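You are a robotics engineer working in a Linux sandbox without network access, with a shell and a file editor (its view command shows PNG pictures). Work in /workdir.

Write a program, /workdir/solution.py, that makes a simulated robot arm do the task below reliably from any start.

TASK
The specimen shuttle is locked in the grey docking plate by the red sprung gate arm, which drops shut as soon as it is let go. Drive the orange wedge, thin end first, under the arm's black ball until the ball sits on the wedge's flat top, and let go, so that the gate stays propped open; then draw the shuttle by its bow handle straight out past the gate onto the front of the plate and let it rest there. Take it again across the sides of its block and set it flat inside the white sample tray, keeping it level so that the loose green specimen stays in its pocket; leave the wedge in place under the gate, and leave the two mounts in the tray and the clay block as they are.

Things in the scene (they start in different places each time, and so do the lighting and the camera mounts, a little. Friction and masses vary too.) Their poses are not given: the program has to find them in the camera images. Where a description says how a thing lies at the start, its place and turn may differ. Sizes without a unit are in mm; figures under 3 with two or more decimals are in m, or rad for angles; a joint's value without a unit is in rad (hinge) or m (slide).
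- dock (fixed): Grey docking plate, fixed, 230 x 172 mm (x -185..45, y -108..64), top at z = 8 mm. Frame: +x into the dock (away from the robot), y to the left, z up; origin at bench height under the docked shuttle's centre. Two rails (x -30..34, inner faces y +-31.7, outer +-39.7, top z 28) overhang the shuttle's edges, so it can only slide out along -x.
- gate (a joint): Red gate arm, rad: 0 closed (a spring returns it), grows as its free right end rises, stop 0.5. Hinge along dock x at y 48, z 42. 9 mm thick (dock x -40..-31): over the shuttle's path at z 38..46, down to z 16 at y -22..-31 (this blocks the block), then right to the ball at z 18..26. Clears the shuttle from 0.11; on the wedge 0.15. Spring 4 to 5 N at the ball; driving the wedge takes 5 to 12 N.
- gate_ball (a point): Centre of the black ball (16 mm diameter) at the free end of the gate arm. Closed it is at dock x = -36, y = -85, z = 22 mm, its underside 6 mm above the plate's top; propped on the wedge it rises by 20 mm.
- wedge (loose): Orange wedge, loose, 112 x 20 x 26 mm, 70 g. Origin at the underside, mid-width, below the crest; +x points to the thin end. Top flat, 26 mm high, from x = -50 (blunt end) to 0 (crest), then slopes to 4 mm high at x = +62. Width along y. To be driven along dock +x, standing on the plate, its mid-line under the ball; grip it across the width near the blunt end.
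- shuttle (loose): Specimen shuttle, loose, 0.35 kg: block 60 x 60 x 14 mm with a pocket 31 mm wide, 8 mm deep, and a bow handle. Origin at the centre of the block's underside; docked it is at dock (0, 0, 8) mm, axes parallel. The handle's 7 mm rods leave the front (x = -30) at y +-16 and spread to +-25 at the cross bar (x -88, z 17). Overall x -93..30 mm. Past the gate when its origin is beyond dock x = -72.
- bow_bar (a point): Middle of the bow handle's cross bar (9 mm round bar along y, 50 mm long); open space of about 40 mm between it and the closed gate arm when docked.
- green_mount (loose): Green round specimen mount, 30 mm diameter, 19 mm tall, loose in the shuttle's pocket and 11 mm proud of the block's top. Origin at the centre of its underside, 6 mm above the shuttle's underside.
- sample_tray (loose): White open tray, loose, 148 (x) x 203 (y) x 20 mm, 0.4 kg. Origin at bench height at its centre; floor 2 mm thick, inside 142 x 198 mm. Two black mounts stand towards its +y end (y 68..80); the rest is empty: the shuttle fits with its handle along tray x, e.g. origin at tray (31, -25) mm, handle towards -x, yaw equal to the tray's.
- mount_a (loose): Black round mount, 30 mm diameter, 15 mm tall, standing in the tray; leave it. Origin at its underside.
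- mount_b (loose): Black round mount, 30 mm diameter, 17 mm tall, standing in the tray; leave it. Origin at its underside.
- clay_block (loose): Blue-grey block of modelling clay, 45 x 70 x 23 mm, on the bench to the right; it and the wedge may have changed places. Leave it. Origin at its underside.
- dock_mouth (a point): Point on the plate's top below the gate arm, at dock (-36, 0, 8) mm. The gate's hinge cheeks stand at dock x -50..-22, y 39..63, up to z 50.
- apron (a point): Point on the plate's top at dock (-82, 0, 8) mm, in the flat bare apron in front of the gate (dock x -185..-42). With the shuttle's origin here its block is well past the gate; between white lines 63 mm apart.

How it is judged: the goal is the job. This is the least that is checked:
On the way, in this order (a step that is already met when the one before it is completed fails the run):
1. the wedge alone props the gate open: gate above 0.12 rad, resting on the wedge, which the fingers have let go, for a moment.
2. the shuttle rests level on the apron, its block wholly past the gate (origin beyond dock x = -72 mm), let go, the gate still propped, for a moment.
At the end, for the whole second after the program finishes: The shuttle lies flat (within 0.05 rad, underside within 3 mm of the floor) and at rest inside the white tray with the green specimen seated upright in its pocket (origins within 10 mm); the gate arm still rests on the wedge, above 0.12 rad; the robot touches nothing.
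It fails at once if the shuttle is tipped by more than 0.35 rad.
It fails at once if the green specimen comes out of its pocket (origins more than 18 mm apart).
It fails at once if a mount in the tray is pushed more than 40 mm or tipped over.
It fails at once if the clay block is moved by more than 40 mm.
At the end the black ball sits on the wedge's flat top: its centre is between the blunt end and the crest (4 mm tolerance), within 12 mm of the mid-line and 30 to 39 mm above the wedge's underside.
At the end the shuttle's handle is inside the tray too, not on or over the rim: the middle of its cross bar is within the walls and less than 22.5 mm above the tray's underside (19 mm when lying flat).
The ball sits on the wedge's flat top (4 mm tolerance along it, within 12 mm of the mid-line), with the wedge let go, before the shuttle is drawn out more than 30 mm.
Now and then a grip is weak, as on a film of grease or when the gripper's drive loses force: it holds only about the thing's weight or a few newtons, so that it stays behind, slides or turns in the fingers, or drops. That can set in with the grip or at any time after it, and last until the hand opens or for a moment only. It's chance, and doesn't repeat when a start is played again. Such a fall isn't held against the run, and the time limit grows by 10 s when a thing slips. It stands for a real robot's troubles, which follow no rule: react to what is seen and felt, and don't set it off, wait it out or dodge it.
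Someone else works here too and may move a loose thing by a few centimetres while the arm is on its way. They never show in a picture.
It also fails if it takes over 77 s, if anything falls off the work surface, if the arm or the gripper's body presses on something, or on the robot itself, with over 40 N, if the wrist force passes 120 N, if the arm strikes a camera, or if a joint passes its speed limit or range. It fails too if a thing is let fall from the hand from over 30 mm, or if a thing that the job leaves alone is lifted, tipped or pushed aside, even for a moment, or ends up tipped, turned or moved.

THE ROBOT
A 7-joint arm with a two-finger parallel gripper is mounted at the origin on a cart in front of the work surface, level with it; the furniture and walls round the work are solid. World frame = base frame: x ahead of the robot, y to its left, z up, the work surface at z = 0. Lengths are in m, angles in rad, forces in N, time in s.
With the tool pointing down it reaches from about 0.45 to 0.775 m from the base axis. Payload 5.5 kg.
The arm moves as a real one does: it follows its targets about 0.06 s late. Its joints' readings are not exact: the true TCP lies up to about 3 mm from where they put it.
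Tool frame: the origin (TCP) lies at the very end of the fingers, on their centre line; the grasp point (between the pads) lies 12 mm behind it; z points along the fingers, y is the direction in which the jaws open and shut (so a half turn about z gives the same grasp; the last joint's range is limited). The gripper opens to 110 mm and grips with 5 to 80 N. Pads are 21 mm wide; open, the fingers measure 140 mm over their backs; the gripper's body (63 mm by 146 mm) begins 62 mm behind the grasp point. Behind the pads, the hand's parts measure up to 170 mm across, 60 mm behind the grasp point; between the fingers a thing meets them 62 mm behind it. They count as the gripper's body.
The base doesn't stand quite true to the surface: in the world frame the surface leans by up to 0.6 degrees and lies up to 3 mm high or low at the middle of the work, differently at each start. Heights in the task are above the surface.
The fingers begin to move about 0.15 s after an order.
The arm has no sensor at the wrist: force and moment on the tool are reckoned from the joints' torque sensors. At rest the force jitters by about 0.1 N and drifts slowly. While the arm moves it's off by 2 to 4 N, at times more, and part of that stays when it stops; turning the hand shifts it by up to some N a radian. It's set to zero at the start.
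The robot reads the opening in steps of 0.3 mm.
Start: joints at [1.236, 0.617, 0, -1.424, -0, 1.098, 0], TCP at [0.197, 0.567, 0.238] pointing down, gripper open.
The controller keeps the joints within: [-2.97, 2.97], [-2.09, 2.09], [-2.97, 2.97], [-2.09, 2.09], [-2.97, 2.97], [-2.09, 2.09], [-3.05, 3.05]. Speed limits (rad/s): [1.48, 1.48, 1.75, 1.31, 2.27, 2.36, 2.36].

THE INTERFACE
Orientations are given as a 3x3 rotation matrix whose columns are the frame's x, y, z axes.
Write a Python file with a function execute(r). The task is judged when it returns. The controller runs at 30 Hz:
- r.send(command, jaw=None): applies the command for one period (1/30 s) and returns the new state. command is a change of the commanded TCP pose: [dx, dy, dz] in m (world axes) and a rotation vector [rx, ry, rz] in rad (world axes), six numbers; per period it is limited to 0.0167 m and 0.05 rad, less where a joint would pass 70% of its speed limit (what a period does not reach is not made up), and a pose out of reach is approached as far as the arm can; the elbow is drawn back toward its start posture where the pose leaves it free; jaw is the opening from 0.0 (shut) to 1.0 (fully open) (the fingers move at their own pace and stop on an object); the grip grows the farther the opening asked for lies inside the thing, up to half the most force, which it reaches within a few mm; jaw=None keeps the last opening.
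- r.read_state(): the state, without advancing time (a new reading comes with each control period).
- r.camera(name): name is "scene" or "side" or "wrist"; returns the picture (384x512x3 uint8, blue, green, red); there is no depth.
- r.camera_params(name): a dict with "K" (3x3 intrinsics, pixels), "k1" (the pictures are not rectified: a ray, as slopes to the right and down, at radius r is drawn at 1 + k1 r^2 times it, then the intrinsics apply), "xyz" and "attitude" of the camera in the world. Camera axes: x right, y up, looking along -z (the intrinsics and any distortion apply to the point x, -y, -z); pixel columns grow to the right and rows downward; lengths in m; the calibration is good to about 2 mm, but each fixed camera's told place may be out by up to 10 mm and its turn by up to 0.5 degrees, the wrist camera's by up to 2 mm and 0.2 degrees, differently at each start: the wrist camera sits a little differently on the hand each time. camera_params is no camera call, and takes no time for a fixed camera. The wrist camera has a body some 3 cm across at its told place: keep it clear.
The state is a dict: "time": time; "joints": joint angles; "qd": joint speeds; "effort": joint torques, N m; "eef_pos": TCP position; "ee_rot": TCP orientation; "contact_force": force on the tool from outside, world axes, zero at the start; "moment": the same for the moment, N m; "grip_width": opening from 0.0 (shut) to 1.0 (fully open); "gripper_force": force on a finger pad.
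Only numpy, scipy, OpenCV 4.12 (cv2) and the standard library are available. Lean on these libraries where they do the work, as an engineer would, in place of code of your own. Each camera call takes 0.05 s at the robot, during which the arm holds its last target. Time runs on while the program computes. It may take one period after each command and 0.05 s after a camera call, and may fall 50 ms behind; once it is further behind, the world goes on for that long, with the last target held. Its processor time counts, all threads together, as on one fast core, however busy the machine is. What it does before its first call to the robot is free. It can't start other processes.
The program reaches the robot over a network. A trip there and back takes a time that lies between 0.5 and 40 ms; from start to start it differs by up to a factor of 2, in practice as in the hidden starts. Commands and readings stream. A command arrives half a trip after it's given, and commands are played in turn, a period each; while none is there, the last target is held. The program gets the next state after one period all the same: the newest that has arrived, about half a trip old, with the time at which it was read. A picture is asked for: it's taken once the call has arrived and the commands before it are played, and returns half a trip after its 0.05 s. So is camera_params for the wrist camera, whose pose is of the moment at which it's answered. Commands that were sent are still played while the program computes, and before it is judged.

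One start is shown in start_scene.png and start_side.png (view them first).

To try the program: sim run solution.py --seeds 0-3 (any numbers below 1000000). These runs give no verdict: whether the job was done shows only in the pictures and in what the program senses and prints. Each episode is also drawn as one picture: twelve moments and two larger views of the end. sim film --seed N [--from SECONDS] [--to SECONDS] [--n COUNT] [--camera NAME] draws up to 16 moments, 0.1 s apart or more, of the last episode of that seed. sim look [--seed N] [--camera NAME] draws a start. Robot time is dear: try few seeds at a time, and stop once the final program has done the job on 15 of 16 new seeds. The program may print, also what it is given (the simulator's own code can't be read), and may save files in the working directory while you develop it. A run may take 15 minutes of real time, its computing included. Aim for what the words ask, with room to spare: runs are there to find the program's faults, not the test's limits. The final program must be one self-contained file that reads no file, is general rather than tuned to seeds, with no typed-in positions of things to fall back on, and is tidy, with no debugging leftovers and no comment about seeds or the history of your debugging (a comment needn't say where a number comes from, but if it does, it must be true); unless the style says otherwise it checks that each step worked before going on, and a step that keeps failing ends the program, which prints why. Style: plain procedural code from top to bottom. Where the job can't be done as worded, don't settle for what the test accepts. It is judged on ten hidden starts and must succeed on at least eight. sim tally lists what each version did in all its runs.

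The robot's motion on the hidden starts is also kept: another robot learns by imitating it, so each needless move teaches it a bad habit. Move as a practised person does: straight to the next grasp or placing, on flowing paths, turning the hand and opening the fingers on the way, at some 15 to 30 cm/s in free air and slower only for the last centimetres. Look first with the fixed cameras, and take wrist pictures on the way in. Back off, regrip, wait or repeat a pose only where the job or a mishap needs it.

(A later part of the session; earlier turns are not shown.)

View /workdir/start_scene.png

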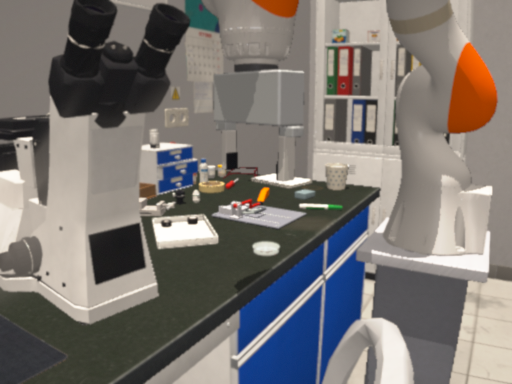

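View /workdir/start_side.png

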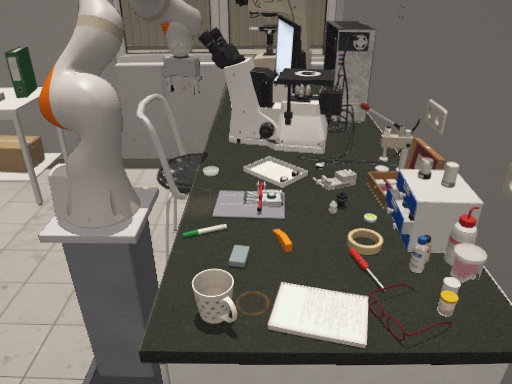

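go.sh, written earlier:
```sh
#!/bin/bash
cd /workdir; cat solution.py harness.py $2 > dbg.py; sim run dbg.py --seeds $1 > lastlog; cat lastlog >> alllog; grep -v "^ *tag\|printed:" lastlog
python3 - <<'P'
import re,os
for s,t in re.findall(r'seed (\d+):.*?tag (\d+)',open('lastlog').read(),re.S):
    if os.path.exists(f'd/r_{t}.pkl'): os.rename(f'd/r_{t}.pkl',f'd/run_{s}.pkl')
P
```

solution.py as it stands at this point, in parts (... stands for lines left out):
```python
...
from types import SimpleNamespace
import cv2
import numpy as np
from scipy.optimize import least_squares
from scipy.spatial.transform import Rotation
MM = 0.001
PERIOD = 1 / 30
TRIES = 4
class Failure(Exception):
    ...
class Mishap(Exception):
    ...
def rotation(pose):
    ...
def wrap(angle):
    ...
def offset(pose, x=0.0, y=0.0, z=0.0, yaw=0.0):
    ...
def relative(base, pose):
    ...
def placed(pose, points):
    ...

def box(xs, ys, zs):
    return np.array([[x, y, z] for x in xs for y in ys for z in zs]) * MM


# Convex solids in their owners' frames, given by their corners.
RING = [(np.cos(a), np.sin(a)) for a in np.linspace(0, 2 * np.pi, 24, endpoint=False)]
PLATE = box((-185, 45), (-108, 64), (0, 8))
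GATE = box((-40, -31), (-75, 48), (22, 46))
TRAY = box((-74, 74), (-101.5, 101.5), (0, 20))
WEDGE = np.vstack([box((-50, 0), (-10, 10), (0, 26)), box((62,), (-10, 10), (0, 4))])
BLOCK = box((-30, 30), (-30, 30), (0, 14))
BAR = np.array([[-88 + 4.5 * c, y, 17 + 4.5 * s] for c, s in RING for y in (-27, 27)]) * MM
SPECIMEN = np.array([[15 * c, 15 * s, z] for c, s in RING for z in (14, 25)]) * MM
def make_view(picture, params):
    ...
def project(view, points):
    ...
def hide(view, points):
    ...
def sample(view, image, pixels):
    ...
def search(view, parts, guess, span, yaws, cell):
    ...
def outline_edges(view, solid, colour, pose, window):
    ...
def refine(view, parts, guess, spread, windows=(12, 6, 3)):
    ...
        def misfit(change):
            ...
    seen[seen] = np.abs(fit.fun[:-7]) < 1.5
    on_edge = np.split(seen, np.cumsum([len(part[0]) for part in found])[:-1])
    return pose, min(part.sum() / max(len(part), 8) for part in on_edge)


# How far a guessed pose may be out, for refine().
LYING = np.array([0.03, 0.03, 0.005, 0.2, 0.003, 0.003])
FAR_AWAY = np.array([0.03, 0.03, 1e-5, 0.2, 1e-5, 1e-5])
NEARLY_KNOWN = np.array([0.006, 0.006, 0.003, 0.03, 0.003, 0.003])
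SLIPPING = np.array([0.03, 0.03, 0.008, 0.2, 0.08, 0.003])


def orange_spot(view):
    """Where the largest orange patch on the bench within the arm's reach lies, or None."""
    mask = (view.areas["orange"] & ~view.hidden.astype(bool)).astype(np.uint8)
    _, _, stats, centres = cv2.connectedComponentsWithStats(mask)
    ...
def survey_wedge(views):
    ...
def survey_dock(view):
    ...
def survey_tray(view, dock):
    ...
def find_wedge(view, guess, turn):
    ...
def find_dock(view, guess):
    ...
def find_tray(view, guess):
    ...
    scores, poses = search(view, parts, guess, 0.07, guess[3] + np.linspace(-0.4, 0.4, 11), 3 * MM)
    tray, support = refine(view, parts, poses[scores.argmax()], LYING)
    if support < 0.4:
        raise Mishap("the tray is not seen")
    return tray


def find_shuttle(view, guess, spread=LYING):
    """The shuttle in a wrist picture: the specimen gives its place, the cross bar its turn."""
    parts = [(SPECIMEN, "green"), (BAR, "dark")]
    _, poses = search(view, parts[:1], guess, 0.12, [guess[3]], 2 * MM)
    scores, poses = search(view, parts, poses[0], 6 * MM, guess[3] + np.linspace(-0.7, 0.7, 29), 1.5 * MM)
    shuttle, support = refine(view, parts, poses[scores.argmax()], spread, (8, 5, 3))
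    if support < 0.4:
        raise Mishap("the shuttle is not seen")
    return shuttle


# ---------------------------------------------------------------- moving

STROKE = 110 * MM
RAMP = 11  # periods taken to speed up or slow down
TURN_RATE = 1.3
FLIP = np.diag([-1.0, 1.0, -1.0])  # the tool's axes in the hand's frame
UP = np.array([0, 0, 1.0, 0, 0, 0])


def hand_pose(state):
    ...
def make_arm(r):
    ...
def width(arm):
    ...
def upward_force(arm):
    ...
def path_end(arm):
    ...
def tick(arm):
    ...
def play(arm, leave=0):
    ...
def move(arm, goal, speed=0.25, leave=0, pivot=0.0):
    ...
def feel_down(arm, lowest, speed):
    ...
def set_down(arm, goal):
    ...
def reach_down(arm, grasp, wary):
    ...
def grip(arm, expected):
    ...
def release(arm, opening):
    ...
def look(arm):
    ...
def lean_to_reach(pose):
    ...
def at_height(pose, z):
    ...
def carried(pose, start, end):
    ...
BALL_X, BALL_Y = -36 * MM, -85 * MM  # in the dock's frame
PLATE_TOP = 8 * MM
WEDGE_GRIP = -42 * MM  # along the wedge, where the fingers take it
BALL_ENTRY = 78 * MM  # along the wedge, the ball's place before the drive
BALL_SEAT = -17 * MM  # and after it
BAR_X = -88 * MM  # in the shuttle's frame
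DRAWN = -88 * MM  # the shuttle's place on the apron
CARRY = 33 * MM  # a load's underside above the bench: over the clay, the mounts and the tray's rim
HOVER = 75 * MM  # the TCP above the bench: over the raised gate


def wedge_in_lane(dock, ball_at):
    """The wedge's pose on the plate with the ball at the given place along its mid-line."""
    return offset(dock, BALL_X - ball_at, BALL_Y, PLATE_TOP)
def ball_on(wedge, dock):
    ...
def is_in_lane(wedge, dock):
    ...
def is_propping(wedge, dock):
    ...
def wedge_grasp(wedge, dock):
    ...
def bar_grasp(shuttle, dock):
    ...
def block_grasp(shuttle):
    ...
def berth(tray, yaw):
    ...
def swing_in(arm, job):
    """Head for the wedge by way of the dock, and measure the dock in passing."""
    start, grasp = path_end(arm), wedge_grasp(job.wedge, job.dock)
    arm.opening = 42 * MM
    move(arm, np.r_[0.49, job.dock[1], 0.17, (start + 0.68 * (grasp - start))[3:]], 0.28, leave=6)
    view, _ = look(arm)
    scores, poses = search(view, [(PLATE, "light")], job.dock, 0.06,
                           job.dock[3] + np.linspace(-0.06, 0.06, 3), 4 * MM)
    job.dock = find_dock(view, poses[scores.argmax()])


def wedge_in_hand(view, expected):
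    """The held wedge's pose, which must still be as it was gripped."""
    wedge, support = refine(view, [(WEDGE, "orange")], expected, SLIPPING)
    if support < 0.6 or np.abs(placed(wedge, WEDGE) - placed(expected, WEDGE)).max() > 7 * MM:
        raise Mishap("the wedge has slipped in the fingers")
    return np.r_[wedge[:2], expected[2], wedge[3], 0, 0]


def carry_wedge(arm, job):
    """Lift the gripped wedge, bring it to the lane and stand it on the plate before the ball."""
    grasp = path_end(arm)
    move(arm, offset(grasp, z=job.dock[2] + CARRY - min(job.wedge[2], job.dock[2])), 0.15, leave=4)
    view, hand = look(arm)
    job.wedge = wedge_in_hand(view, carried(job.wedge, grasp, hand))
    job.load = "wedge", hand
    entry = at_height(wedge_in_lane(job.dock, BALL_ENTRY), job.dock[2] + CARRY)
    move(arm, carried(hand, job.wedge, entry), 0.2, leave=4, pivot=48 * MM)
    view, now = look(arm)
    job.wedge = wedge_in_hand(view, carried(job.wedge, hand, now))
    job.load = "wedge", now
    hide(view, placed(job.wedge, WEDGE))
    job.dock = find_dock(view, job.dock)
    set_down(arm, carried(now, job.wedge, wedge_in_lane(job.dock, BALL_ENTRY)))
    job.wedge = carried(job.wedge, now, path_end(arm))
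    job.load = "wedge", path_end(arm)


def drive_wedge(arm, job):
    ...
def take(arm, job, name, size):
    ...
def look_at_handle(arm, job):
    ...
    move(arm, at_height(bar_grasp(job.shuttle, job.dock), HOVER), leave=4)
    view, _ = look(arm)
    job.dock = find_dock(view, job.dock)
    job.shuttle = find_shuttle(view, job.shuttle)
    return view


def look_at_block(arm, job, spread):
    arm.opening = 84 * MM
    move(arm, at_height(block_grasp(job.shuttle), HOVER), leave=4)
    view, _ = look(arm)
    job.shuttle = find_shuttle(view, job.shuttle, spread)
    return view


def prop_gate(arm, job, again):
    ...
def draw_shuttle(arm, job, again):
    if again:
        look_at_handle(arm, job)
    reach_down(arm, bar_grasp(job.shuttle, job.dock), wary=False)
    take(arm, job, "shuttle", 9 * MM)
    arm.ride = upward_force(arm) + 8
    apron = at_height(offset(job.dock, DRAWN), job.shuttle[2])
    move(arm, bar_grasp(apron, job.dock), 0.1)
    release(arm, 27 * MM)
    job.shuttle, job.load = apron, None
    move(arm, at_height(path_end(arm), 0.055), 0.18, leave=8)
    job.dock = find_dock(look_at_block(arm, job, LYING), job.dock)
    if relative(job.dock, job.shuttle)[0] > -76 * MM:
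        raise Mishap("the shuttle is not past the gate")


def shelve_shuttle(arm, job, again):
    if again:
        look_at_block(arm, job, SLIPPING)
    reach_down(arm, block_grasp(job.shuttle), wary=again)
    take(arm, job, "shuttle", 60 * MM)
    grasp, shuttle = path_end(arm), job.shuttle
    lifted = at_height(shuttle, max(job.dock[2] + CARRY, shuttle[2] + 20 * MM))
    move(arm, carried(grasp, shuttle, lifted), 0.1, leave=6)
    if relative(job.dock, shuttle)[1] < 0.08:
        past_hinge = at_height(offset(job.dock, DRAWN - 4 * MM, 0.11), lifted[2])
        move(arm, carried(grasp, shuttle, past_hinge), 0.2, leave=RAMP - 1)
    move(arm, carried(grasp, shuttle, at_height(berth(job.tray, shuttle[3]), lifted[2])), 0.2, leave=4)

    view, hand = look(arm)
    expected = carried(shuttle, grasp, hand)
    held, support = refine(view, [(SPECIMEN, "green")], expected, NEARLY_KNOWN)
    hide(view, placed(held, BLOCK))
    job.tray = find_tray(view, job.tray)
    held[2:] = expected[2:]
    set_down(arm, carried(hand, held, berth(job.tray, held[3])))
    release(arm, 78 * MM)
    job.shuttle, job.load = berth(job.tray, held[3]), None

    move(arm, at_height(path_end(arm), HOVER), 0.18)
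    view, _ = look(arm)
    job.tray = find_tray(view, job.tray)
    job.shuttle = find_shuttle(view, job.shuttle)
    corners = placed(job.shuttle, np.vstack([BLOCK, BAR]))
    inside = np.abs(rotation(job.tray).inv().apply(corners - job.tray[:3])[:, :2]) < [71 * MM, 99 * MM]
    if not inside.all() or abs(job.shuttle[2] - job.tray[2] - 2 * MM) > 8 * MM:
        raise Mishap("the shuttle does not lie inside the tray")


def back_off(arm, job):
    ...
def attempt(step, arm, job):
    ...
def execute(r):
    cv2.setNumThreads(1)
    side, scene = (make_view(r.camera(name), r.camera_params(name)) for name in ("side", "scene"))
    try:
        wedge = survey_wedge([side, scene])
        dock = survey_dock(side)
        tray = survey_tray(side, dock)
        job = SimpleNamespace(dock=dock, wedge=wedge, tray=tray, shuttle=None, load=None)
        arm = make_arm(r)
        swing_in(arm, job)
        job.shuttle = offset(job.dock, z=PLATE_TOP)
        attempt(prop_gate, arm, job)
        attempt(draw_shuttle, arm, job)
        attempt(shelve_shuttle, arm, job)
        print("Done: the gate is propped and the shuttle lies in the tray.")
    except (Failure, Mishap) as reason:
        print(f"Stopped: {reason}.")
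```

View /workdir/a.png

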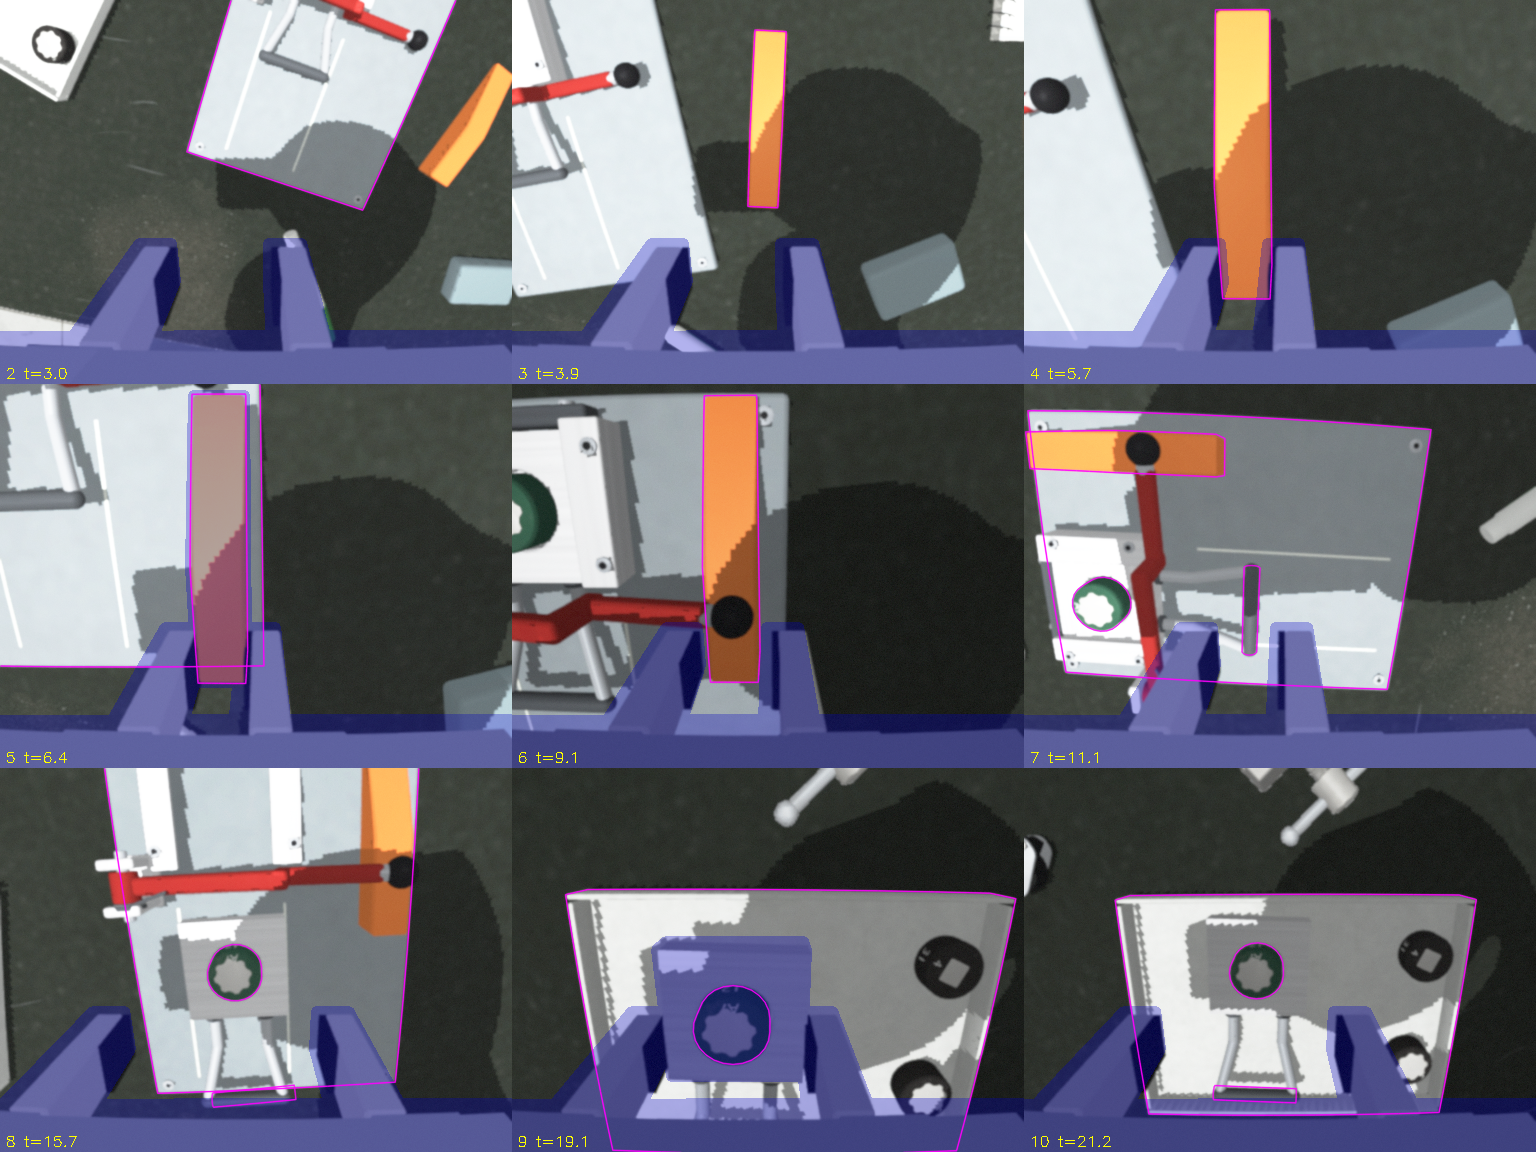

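```bash
cd /workdir; cat > t2.py <<'E'
import pickle,cv2,numpy as np,solution as S,viz
np.set_printoptions(precision=3,suppress=True,linewidth=170)
L=pickle.load(open('d/run_0.pkl','rb'))
T=[]
for m,hid,parts,g,pose,sup in L['fits'][2:]:
    if parts[0][0].shape==(8,3) and parts[0][0][0,0]<-.1:
        v=S.make_view(*L['pics'][m][:2]); v.hidden=hid
        for b in (0,.5,1):
            P=S.box((-185+b,45-b),(-108+b,64-b),(0,8))
            p,s=S.refine(v,[(P,'light')],g,S.LYING); print(m,b,p*[1e3,1e3,1e3,1,1,1],s)
im=L['pics'][7][0]; im2=L['pics'][6][0]
z=lambda a:cv2.resize(a,None,fx=6,fy=6,interpolation=cv2.INTER_CUBIC)
cv2.imwrite('a.png',np.hstack([z(im[30:130,330:430]),z(im2[0:100,200:300])]))
E
python3 t2.py
```

View /workdir/a.png

```text
2 0 [662.028 -60.547  -0.337  -0.106   0.001  -0.   ] 1.0
2 0.5 [662.005 -60.308   1.235  -0.106   0.001  -0.   ] 1.0
2 1 [661.985 -60.068   2.883  -0.106   0.001  -0.   ] 1.0
5 0 [661.744 -64.031  -0.431  -0.111   0.001   0.   ] 1.0
5 0.5 [661.202 -64.456  -0.431  -0.111   0.001   0.   ] 1.0
5 1 [660.677 -64.851  -0.41   -0.11    0.001   0.   ] 1.0
7 0 [664.472 -59.468  -1.096  -0.104   0.002   0.001] 0.8125
7 0.5 [664.534 -59.503  -1.555  -0.105   0.001  -0.   ] 0.8251748251748252
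7 1 [664.466 -59.662  -1.315  -0.105   0.001  -0.   ] 0.8194444444444444
8 0 [661.238 -63.151  -0.976  -0.116   0.004   0.002] 0.8571428571428571
8 0.5 [661.688 -63.186   0.177  -0.116   0.004   0.002] 0.8571428571428571
8 1 [662.127 -63.218   1.347  -0.116   0.004   0.002] 0.8571428571428571
```

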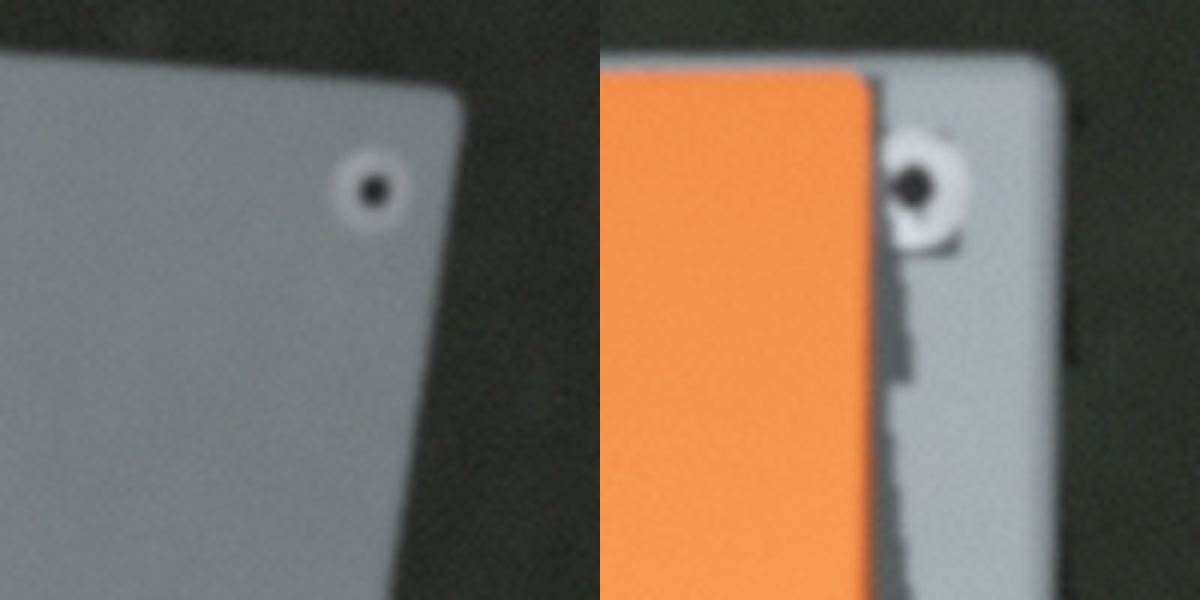

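```bash
cd /workdir; python3 - <<'E'
s=open('solution.py').read()
def rep(a,b):
    global s
    assert s.count(a)==1,(s.count(a),a); s=s.replace(a,b)
rep("PLATE = box((-185, 45), (-108, 64), (0, 8))","PLATE = box((-185, 45), (-108, 64), (1, 6))  # its rounded edges lie below its top")
rep('''    wedge, support = refine(view, [(WEDGE, "orange")], expected, SLIPPING)
    if support < 0.6 or np.abs(placed(wedge, WEDGE) - placed(expected, WEDGE)).max() > 7 * MM:''','''    wedge, support = refine(view, [(WEDGE, "orange")], expected, LYING)
    if support < 0.7 or np.any(np.abs(wedge - expected)[:3] > np.array([8, 8, 4]) * MM):''')
rep('''    job.dock = find_dock(view, poses[scores.argmax()])
''','''    dock = find_dock(view, poses[scores.argmax()])
    error = np.r_[(dock - job.dock)[:3], 0, 0, 0]  # the side camera's, so much the same for all
    job.dock, job.wedge, job.tray = dock, job.wedge + error, job.tray + error
    job.shuttle = offset(dock, z=PLATE_TOP)
''')
rep('''        job.shuttle = offset(job.dock, z=PLATE_TOP)
''','')
rep('''def find_shuttle(view, guess, spread=LYING):
    """The shuttle in a wrist picture: the specimen gives its place, the cross bar its turn."""
    parts = [(SPECIMEN, "green"), (BAR, "dark")]
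    _, poses = search(view, parts[:1], guess, 0.12, [guess[3]], 2 * MM)
    scores, poses = search(view, parts, poses[0], 6 * MM, guess[3] + np.linspace(-0.7, 0.7, 29), 1.5 * MM)
    shuttle, support = refine(view, parts, poses[scores.argmax()], spread, (8, 5, 3))
    if support < 0.4:
        raise Mishap("the shuttle is not seen")
    return shuttle
''','''def find_shuttle(view, guess, spread=LYING):
    """The shuttle in a wrist picture: the specimen gives its place, the cross bar its turn.

    The bar does not show against the dark bench; the guess's turn and height are kept then.
    """
    parts = [(SPECIMEN, "green"), (BAR, "dark")]
    near = search(view, parts[:1], guess, 0.12, [guess[3]], 2 * MM)[1][0]
    scores, poses = search(view, parts, near, 6 * MM, near[3] + np.linspace(-0.7, 0.7, 29), 1.5 * MM)
    shuttle, support = refine(view, parts, poses[scores.argmax()], spread, (8, 5, 3))
    if support < 0.7:
        shuttle, support = refine(view, parts[:1], near, SHIFTED)
    if support < 0.5:
        raise Mishap("the shuttle is not seen")
    return shuttle
''')
rep("FAR_AWAY = np.array([0.03, 0.03, 1e-5, 0.2, 1e-5, 1e-5])","FAR_AWAY = np.array([0.03, 0.03, 1e-5, 0.2, 1e-5, 1e-5])\nSHIFTED = np.array([0.01, 0.01, 1e-5, 1e-5, 1e-5, 1e-5])")
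rep("SLIPPING = ","FALLEN = ")
rep('''def look_at_block(arm, job, spread):
    arm.opening = 84 * MM
    move(arm, at_height(block_grasp(job.shuttle), HOVER), leave=4)''','''def look_at_block(arm, job, height, spread):
    arm.opening = 84 * MM
    move(arm, at_height(block_grasp(job.shuttle), height), leave=4)''')
rep("look_at_block(arm, job, LYING)","look_at_block(arm, job, HOVER, LYING)")
rep("look_at_block(arm, job, SLIPPING)","look_at_block(arm, job, 0.11, FALLEN)")
rep('''    lifted = at_height(shuttle, max(job.dock[2] + CARRY, shuttle[2] + 20 * MM))
    move(arm, carried(grasp, shuttle, lifted), 0.1, leave=6)
    if relative(job.dock, shuttle)[1] < 0.08:
        past_hinge = at_height(offset(job.dock, DRAWN - 4 * MM, 0.11), lifted[2])
        move(arm, carried(grasp, shuttle, past_hinge), 0.2, leave=RAMP - 1)
    move(arm, carried(grasp, shuttle, at_height(berth(job.tray, shuttle[3]), lifted[2])), 0.2, leave=4)
''','''    height = max(job.dock[2] + CARRY, shuttle[2] + 20 * MM)
    along, across, _, _ = relative(job.dock, shuttle)
    if across < 0.09:  # the gate's hinge stands between here and the tray
        clear = min(along, DRAWN - 6 * MM)
        route = [offset(job.dock, clear, across), offset(job.dock, clear - 4 * MM, 0.115)]
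    else:
        route = [shuttle]
    move(arm, carried(grasp, shuttle, at_height(route[0], height)), 0.1, leave=6)
    for via in route[1:]:
        move(arm, carried(grasp, shuttle, at_height(via, height)), 0.2, leave=RAMP - 1)
    move(arm, carried(grasp, shuttle, at_height(berth(job.tray, shuttle[3]), height)), 0.2, leave=4)
''')
rep('''expected, NEARLY_KNOWN)
    hide(view, placed(held, BLOCK))
    job.tray = find_tray(view, job.tray)
    held[2:] = expected[2:]
''','''expected, SHIFTED)
    if support < 0.5:
        raise Mishap("the shuttle has slipped in the fingers")
    hide(view, placed(held, BLOCK))
    job.tray = find_tray(view, job.tray)
''')
rep('''    move(arm, at_height(path_end(arm), HOVER), 0.18)
    view, _ = look(arm)
    job.tray''','''    move(arm, at_height(path_end(arm), 0.1), 0.2)
    view, _ = look(arm)
    job.tray''')
rep("move(arm, offset(grasp, z=job.dock[2] + CARRY - min(job.wedge[2], job.dock[2])), 0.15, leave=4)","move(arm, offset(grasp, z=CARRY), 0.15, leave=4)")
rep("CARRY = 33","CARRY = 34")
open('solution.py','w').write(s)
E
cat > stat.py_ <<'E'
import sys,pickle,numpy as np
np.set_printoptions(precision=1,suppress=True,linewidth=200)
for sd in sys.argv[1:]:
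    L=pickle.load(open(f'd/run_{sd}.pkl','rb')); print('== seed',sd)
    for m,hid,parts,g,pose,sup in L['fits'][2:]:
        n='+'.join(c for _,c in parts)
        if n=='light': n='dock' if parts[0][0][0,0]<-.1 else 'tray'
        print('%d %.1fs %s s=%.2f z=%.1f d=%s |'%(m,L['pics'][m][2],n,sup,pose[2]*1e3,(pose-g)[:4]*[1e3,1e3,1e3,57.3]))
    q=np.array([s['joints'] for _,_,s in L['log']]); print('q4 min %.2f q7 %.2f %.2f'%(q[:,3].min(),q[:,6].min(),q[:,6].max()))
E
./go.sh 8; ./go.sh 4;  ./go.sh 14; ./go.sh 11; python3 stat.py_ 8 4 14 11
```

```text
seed 8: ran (27.23 s, 0.5 s of it while the program computed)
  peaks (forces smoothed over 0.04 s; joint_speed as a share of its limit): {'wrist_N': 50.75, 'joint_speed': 0.5}; upsets: ['wedge was moved 16 mm at 3.4 s']
    prop_gate: the hand ran into something.
    Done: the gate is propped and the shuttle lies in the tray.
seed 8 drawn, picture: /workdir/pics/film_34_8.png
1 run
seed 4: ran (43.77 s, 0.78 s of it while the program computed)
  peaks (forces smoothed over 0.04 s; joint_speed as a share of its limit): {'wrist_N': 35.32, 'joint_speed': 0.48}
    prop_gate: the wedge has slipped in the fingers.
    draw_shuttle: the shuttle is not seen.
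    draw_shuttle: the shuttle is not seen.
    draw_shuttle: the shuttle is not seen.
    draw_shuttle: the shuttle is not seen.
    Stopped: draw_shuttle failed 4 times.
seed 4 drawn, picture: /workdir/pics/film_35_4.png
1 run
seed 14: ran (37.57 s, 0.74 s of it while the program computed)
  peaks (forces smoothed over 0.04 s; joint_speed as a share of its limit): {'wrist_N': 21.76, 'joint_speed': 0.52}
    draw_shuttle: the shuttle is not seen.
    draw_shuttle: the shuttle is not seen.
    draw_shuttle: the shuttle is not seen.
    draw_shuttle: the shuttle is not seen.
    Stopped: draw_shuttle failed 4 times.
seed 14 drawn, picture: /workdir/pics/film_36_14.png
1 run
seed 11: ran (40.27 s, 0.5 s of it while the program computed)
  peaks (forces smoothed over 0.04 s; joint_speed as a share of its limit): {'wrist_N': 37.95, 'joint_speed': 0.51}
    prop_gate: nothing was felt under the load.
    The wedge stayed behind; taking it again.
    prop_gate: the dock is not seen.
    Done: the gate is propped and the shuttle lies in the tray.
seed 11 drawn, picture: /workdir/pics/film_37_11.png
1 run
== seed 8
2 2.7s dock s=0.95 z=-0.2 d=[ 0.3 -1.5 -0.2  0.4] |
3 3.9s orange s=1.00 z=1.9 d=[-1.5 -0.5  2.1 -1.1] |
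4 5.9s orange s=1.00 z=28.2 d=[-1.1 -1.  -0.7  0.7] |
5 8.0s orange s=1.00 z=30.7 d=[-1.9  0.4 -3.1 -0. ] |
5 8.0s dock s=1.00 z=-0.2 d=[ 0.1 -2.3  0.  -0.3] |
6 10.2s orange s=1.00 z=6.9 d=[ 0.8  0.3  3.1 -1.5] |
7 13.4s orange s=0.97 z=6.0 d=[-6.4  1.4 -0.9  3.1] |
8 15.5s dock s=0.97 z=-1.1 d=[ 1.7  1.6 -0.9  0.2] |
8 15.5s green+dark s=0.80 z=5.1 d=[ 0.6 -0.  -2.7 -0.1] |
8 15.5s orange s=0.94 z=6.6 d=[3.9 1.9 0.6 0. ] |
9 20.1s green+dark s=0.58 z=8.2 d=[ 2.8 -0.1  3.1 -0.5] |
9 20.1s green s=1.00 z=5.1 d=[ 0.1  0.2 -0.   0. ] |
9 20.1s dock s=0.87 z=-1.6 d=[-2.2 -2.2 -0.5 -0.3] |
10 23.3s green s=0.96 z=32.4 d=[ 2.  -0.3 -0.  -0. ] |
10 23.3s tray s=0.91 z=0.3 d=[-0.2  1.2  0.5  1.1] |
11 25.8s tray s=1.00 z=1.9 d=[-0.7 -0.7  1.6 -0.5] |
11 25.8s green+dark s=0.23 z=2.5 d=[ 0.2 -1.4  0.2 -0.9] |
11 25.8s green s=1.00 z=2.3 d=[-0.8  1.8 -0.  -0. ] |
q4 min -2.05 q7 -0.04 1.66
== seed 4
2 2.9s dock s=0.86 z=0.4 d=[ 2.  -6.5  0.4 -2.9] |
3 4.4s orange s=1.00 z=2.5 d=[ 1.2  0.   2.1 -2.1] |
4 6.5s orange s=0.98 z=25.1 d=[-0.5  1.1 -4.3 -0.4] |
5 10.8s orange s=1.00 z=1.8 d=[ 1.4  1.5 -2.7 -1.6] |
6 12.7s orange s=1.00 z=29.1 d=[-0.7  0.1  0.4  0.7] |
7 14.5s orange s=1.00 z=35.1 d=[-0.2  0.   0.6 -0. ] |
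7 14.5s dock s=1.00 z=0.5 d=[-0.2 -5.2  0.1 -0.6] |
8 17.5s orange s=0.96 z=8.2 d=[ 4.1 -1.5 -1.2  2.8] |
9 19.5s dock s=0.85 z=-0.2 d=[ 1.6  2.  -0.7  0.5] |
9 19.5s green+dark s=0.89 z=5.6 d=[-0.7  1.3 -2.9  0.1] |
9 19.5s orange s=0.95 z=7.9 d=[ 1.8  1.8 -0.3  0.1] |
10 24.1s green+dark s=0.00 z=5.6 d=[0. 0. 0. 0.] |
10 24.1s green s=0.00 z=5.6 d=[0. 0. 0. 0.] |
11 26.3s dock s=0.92 z=-0.5 d=[ 0.3  1.7 -0.3  0.1] |
11 26.3s green+dark s=0.90 z=6.5 d=[-0.8  0.4  1.  -0.1] |
12 30.0s green+dark s=0.00 z=6.5 d=[0. 0. 0. 0.] |
12 30.0s green s=0.00 z=6.5 d=[0. 0. 0. 0.] |
13 32.2s dock s=0.92 z=-0.6 d=[ 0.  -0.  -0.1 -0. ] |
13 32.2s green+dark s=0.87 z=6.3 d=[-0.7 -0.2 -0.2  0.1] |
14 35.9s green+dark s=0.00 z=6.3 d=[0. 0. 0. 0.] |
14 35.9s green s=0.00 z=6.3 d=[0. 0. 0. 0.] |
15 38.1s dock s=0.92 z=-0.6 d=[-0.  -0.  -0.1 -0. ] |
15 38.1s green+dark s=0.87 z=6.5 d=[-0.7  0.1  0.1  0.1] |
16 41.8s green+dark s=0.00 z=6.5 d=[0. 0. 0. 0.] |
16 41.8s green s=0.00 z=6.5 d=[0. 0. 0. 0.] |
q4 min -1.99 q7 0.00 1.57
== seed 14
2 3.3s dock s=0.98 z=0.6 d=[ 1.1 -0.7  0.6 -0.8] |
3 4.5s orange s=1.00 z=2.4 d=[0.4 0.3 1.8 1.4] |
4 6.7s orange s=0.99 z=27.5 d=[ 0.6 -0.7 -1.8  1.6] |
5 8.5s orange s=1.00 z=33.1 d=[-0.2 -0.  -1.6 -0.1] |
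5 8.5s dock s=1.00 z=1.0 d=[-3.9 -1.1  0.4  0.2] |
6 11.4s orange s=0.94 z=8.7 d=[ 2.4 -0.4 -2.   2.9] |
7 13.4s dock s=0.83 z=1.0 d=[ 1.9  3.2 -0.1  0.1] |
7 13.4s green+dark s=0.88 z=6.4 d=[ 0.5  0.3 -2.2  0.2] |
7 13.4s orange s=0.97 z=9.2 d=[1.5 3.3 0.5 0.1] |
8 17.9s green+dark s=0.00 z=6.4 d=[0. 0. 0. 0.] |
8 17.9s green s=0.00 z=6.4 d=[0. 0. 0. 0.] |
9 20.1s dock s=0.92 z=0.7 d=[ 0.1  1.7 -0.3  0.1] |
9 20.1s green+dark s=0.78 z=6.9 d=[-1.   0.3  0.4  0.3] |
10 23.8s green+dark s=0.00 z=6.9 d=[0. 0. 0. 0.] |
10 23.8s green s=0.00 z=6.9 d=[0. 0. 0. 0.] |
11 26.0s dock s=0.92 z=0.6 d=[ 0. -0. -0. -0.] |
11 26.0s green+dark s=0.81 z=6.8 d=[-0.9  0.4 -0.1  0. ] |
12 29.7s green+dark s=0.00 z=6.8 d=[0. 0. 0. 0.] |
12 29.7s green s=0.00 z=6.8 d=[0. 0. 0. 0.] |
13 31.9s dock s=0.92 z=0.7 d=[ 0. -0.  0. -0.] |
13 31.9s green+dark s=0.79 z=6.9 d=[-1.   0.7  0.1  0.2] |
14 35.6s green+dark s=0.00 z=6.9 d=[0. 0. 0. 0.] |
14 35.6s green s=0.00 z=6.9 d=[0. 0. 0. 0.] |
q4 min -2.08 q7 -2.65 1.00
== seed 11
2 3.2s dock s=0.88 z=9.0 d=[ 1.1 -4.4  9.  -0.7] |
3 4.6s orange s=1.00 z=-3.6 d=[  2.7  -1.7 -12.7  -1.8] |
4 6.5s orange s=0.99 z=23.6 d=[-0.3  0.5  0.3  1.2] |
5 9.4s orange s=0.98 z=43.5 d=[ 0.1  0.3  0.8 -0.2] |
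5 9.4s dock s=1.00 z=3.4 d=[-3.  -1.9 -5.6  0.4] |
6 13.1s orange s=1.00 z=6.0 d=[ 0.5 -0.3 -1.4 -1.2] |
7 16.3s orange s=0.87 z=3.0 d=[-7.4  4.1 -3.  -2.6] |
7 16.3s orange s=0.86 z=5.9 d=[-6.4  3.6 -0.1 -4.9] |
8 19.2s orange s=0.96 z=5.8 d=[ 1.4 -0.4  2.7 -2.2] |
9 21.2s dock s=0.00 z=3.4 d=[0. 0. 0. 0.] |
10 23.4s orange s=0.99 z=5.2 d=[ 0.1  0.2 -0.5 -1.7] |
11 25.4s orange s=0.96 z=5.8 d=[ 2.2  1.9  0.5 -2.3] |
12 27.5s dock s=0.83 z=-3.4 d=[ 2.5  2.1 -6.8 -0.3] |
12 27.5s green+dark s=0.93 z=2.7 d=[  1.6   6.6 -14.4   3.2] |
12 27.5s orange s=0.95 z=-7.2 d=[  8.6   2.9 -13.   -0. ] |
13 32.1s green+dark s=0.50 z=0.8 d=[-0.2  0.8 -1.8  0.5] |
13 32.1s green s=1.00 z=2.7 d=[ 0.4  0.6 -0.   0. ] |
13 32.1s dock s=0.88 z=-3.5 d=[-2.3 -3.4 -0.1  0.2] |
14 36.1s green s=1.00 z=30.5 d=[ 0.2 -0.9 -0.  -0. ] |
14 36.1s tray s=1.00 z=-4.2 d=[ -1.6  -0.7 -13.2   0. ] |
15 38.8s tray s=1.00 z=-4.1 d=[ 0.2 -0.1  0.1  0. ] |
15 38.8s green+dark s=0.71 z=-1.1 d=[1.3 0.7 1.1 0.5] |
q4 min -2.06 q7 -0.23 2.61
```

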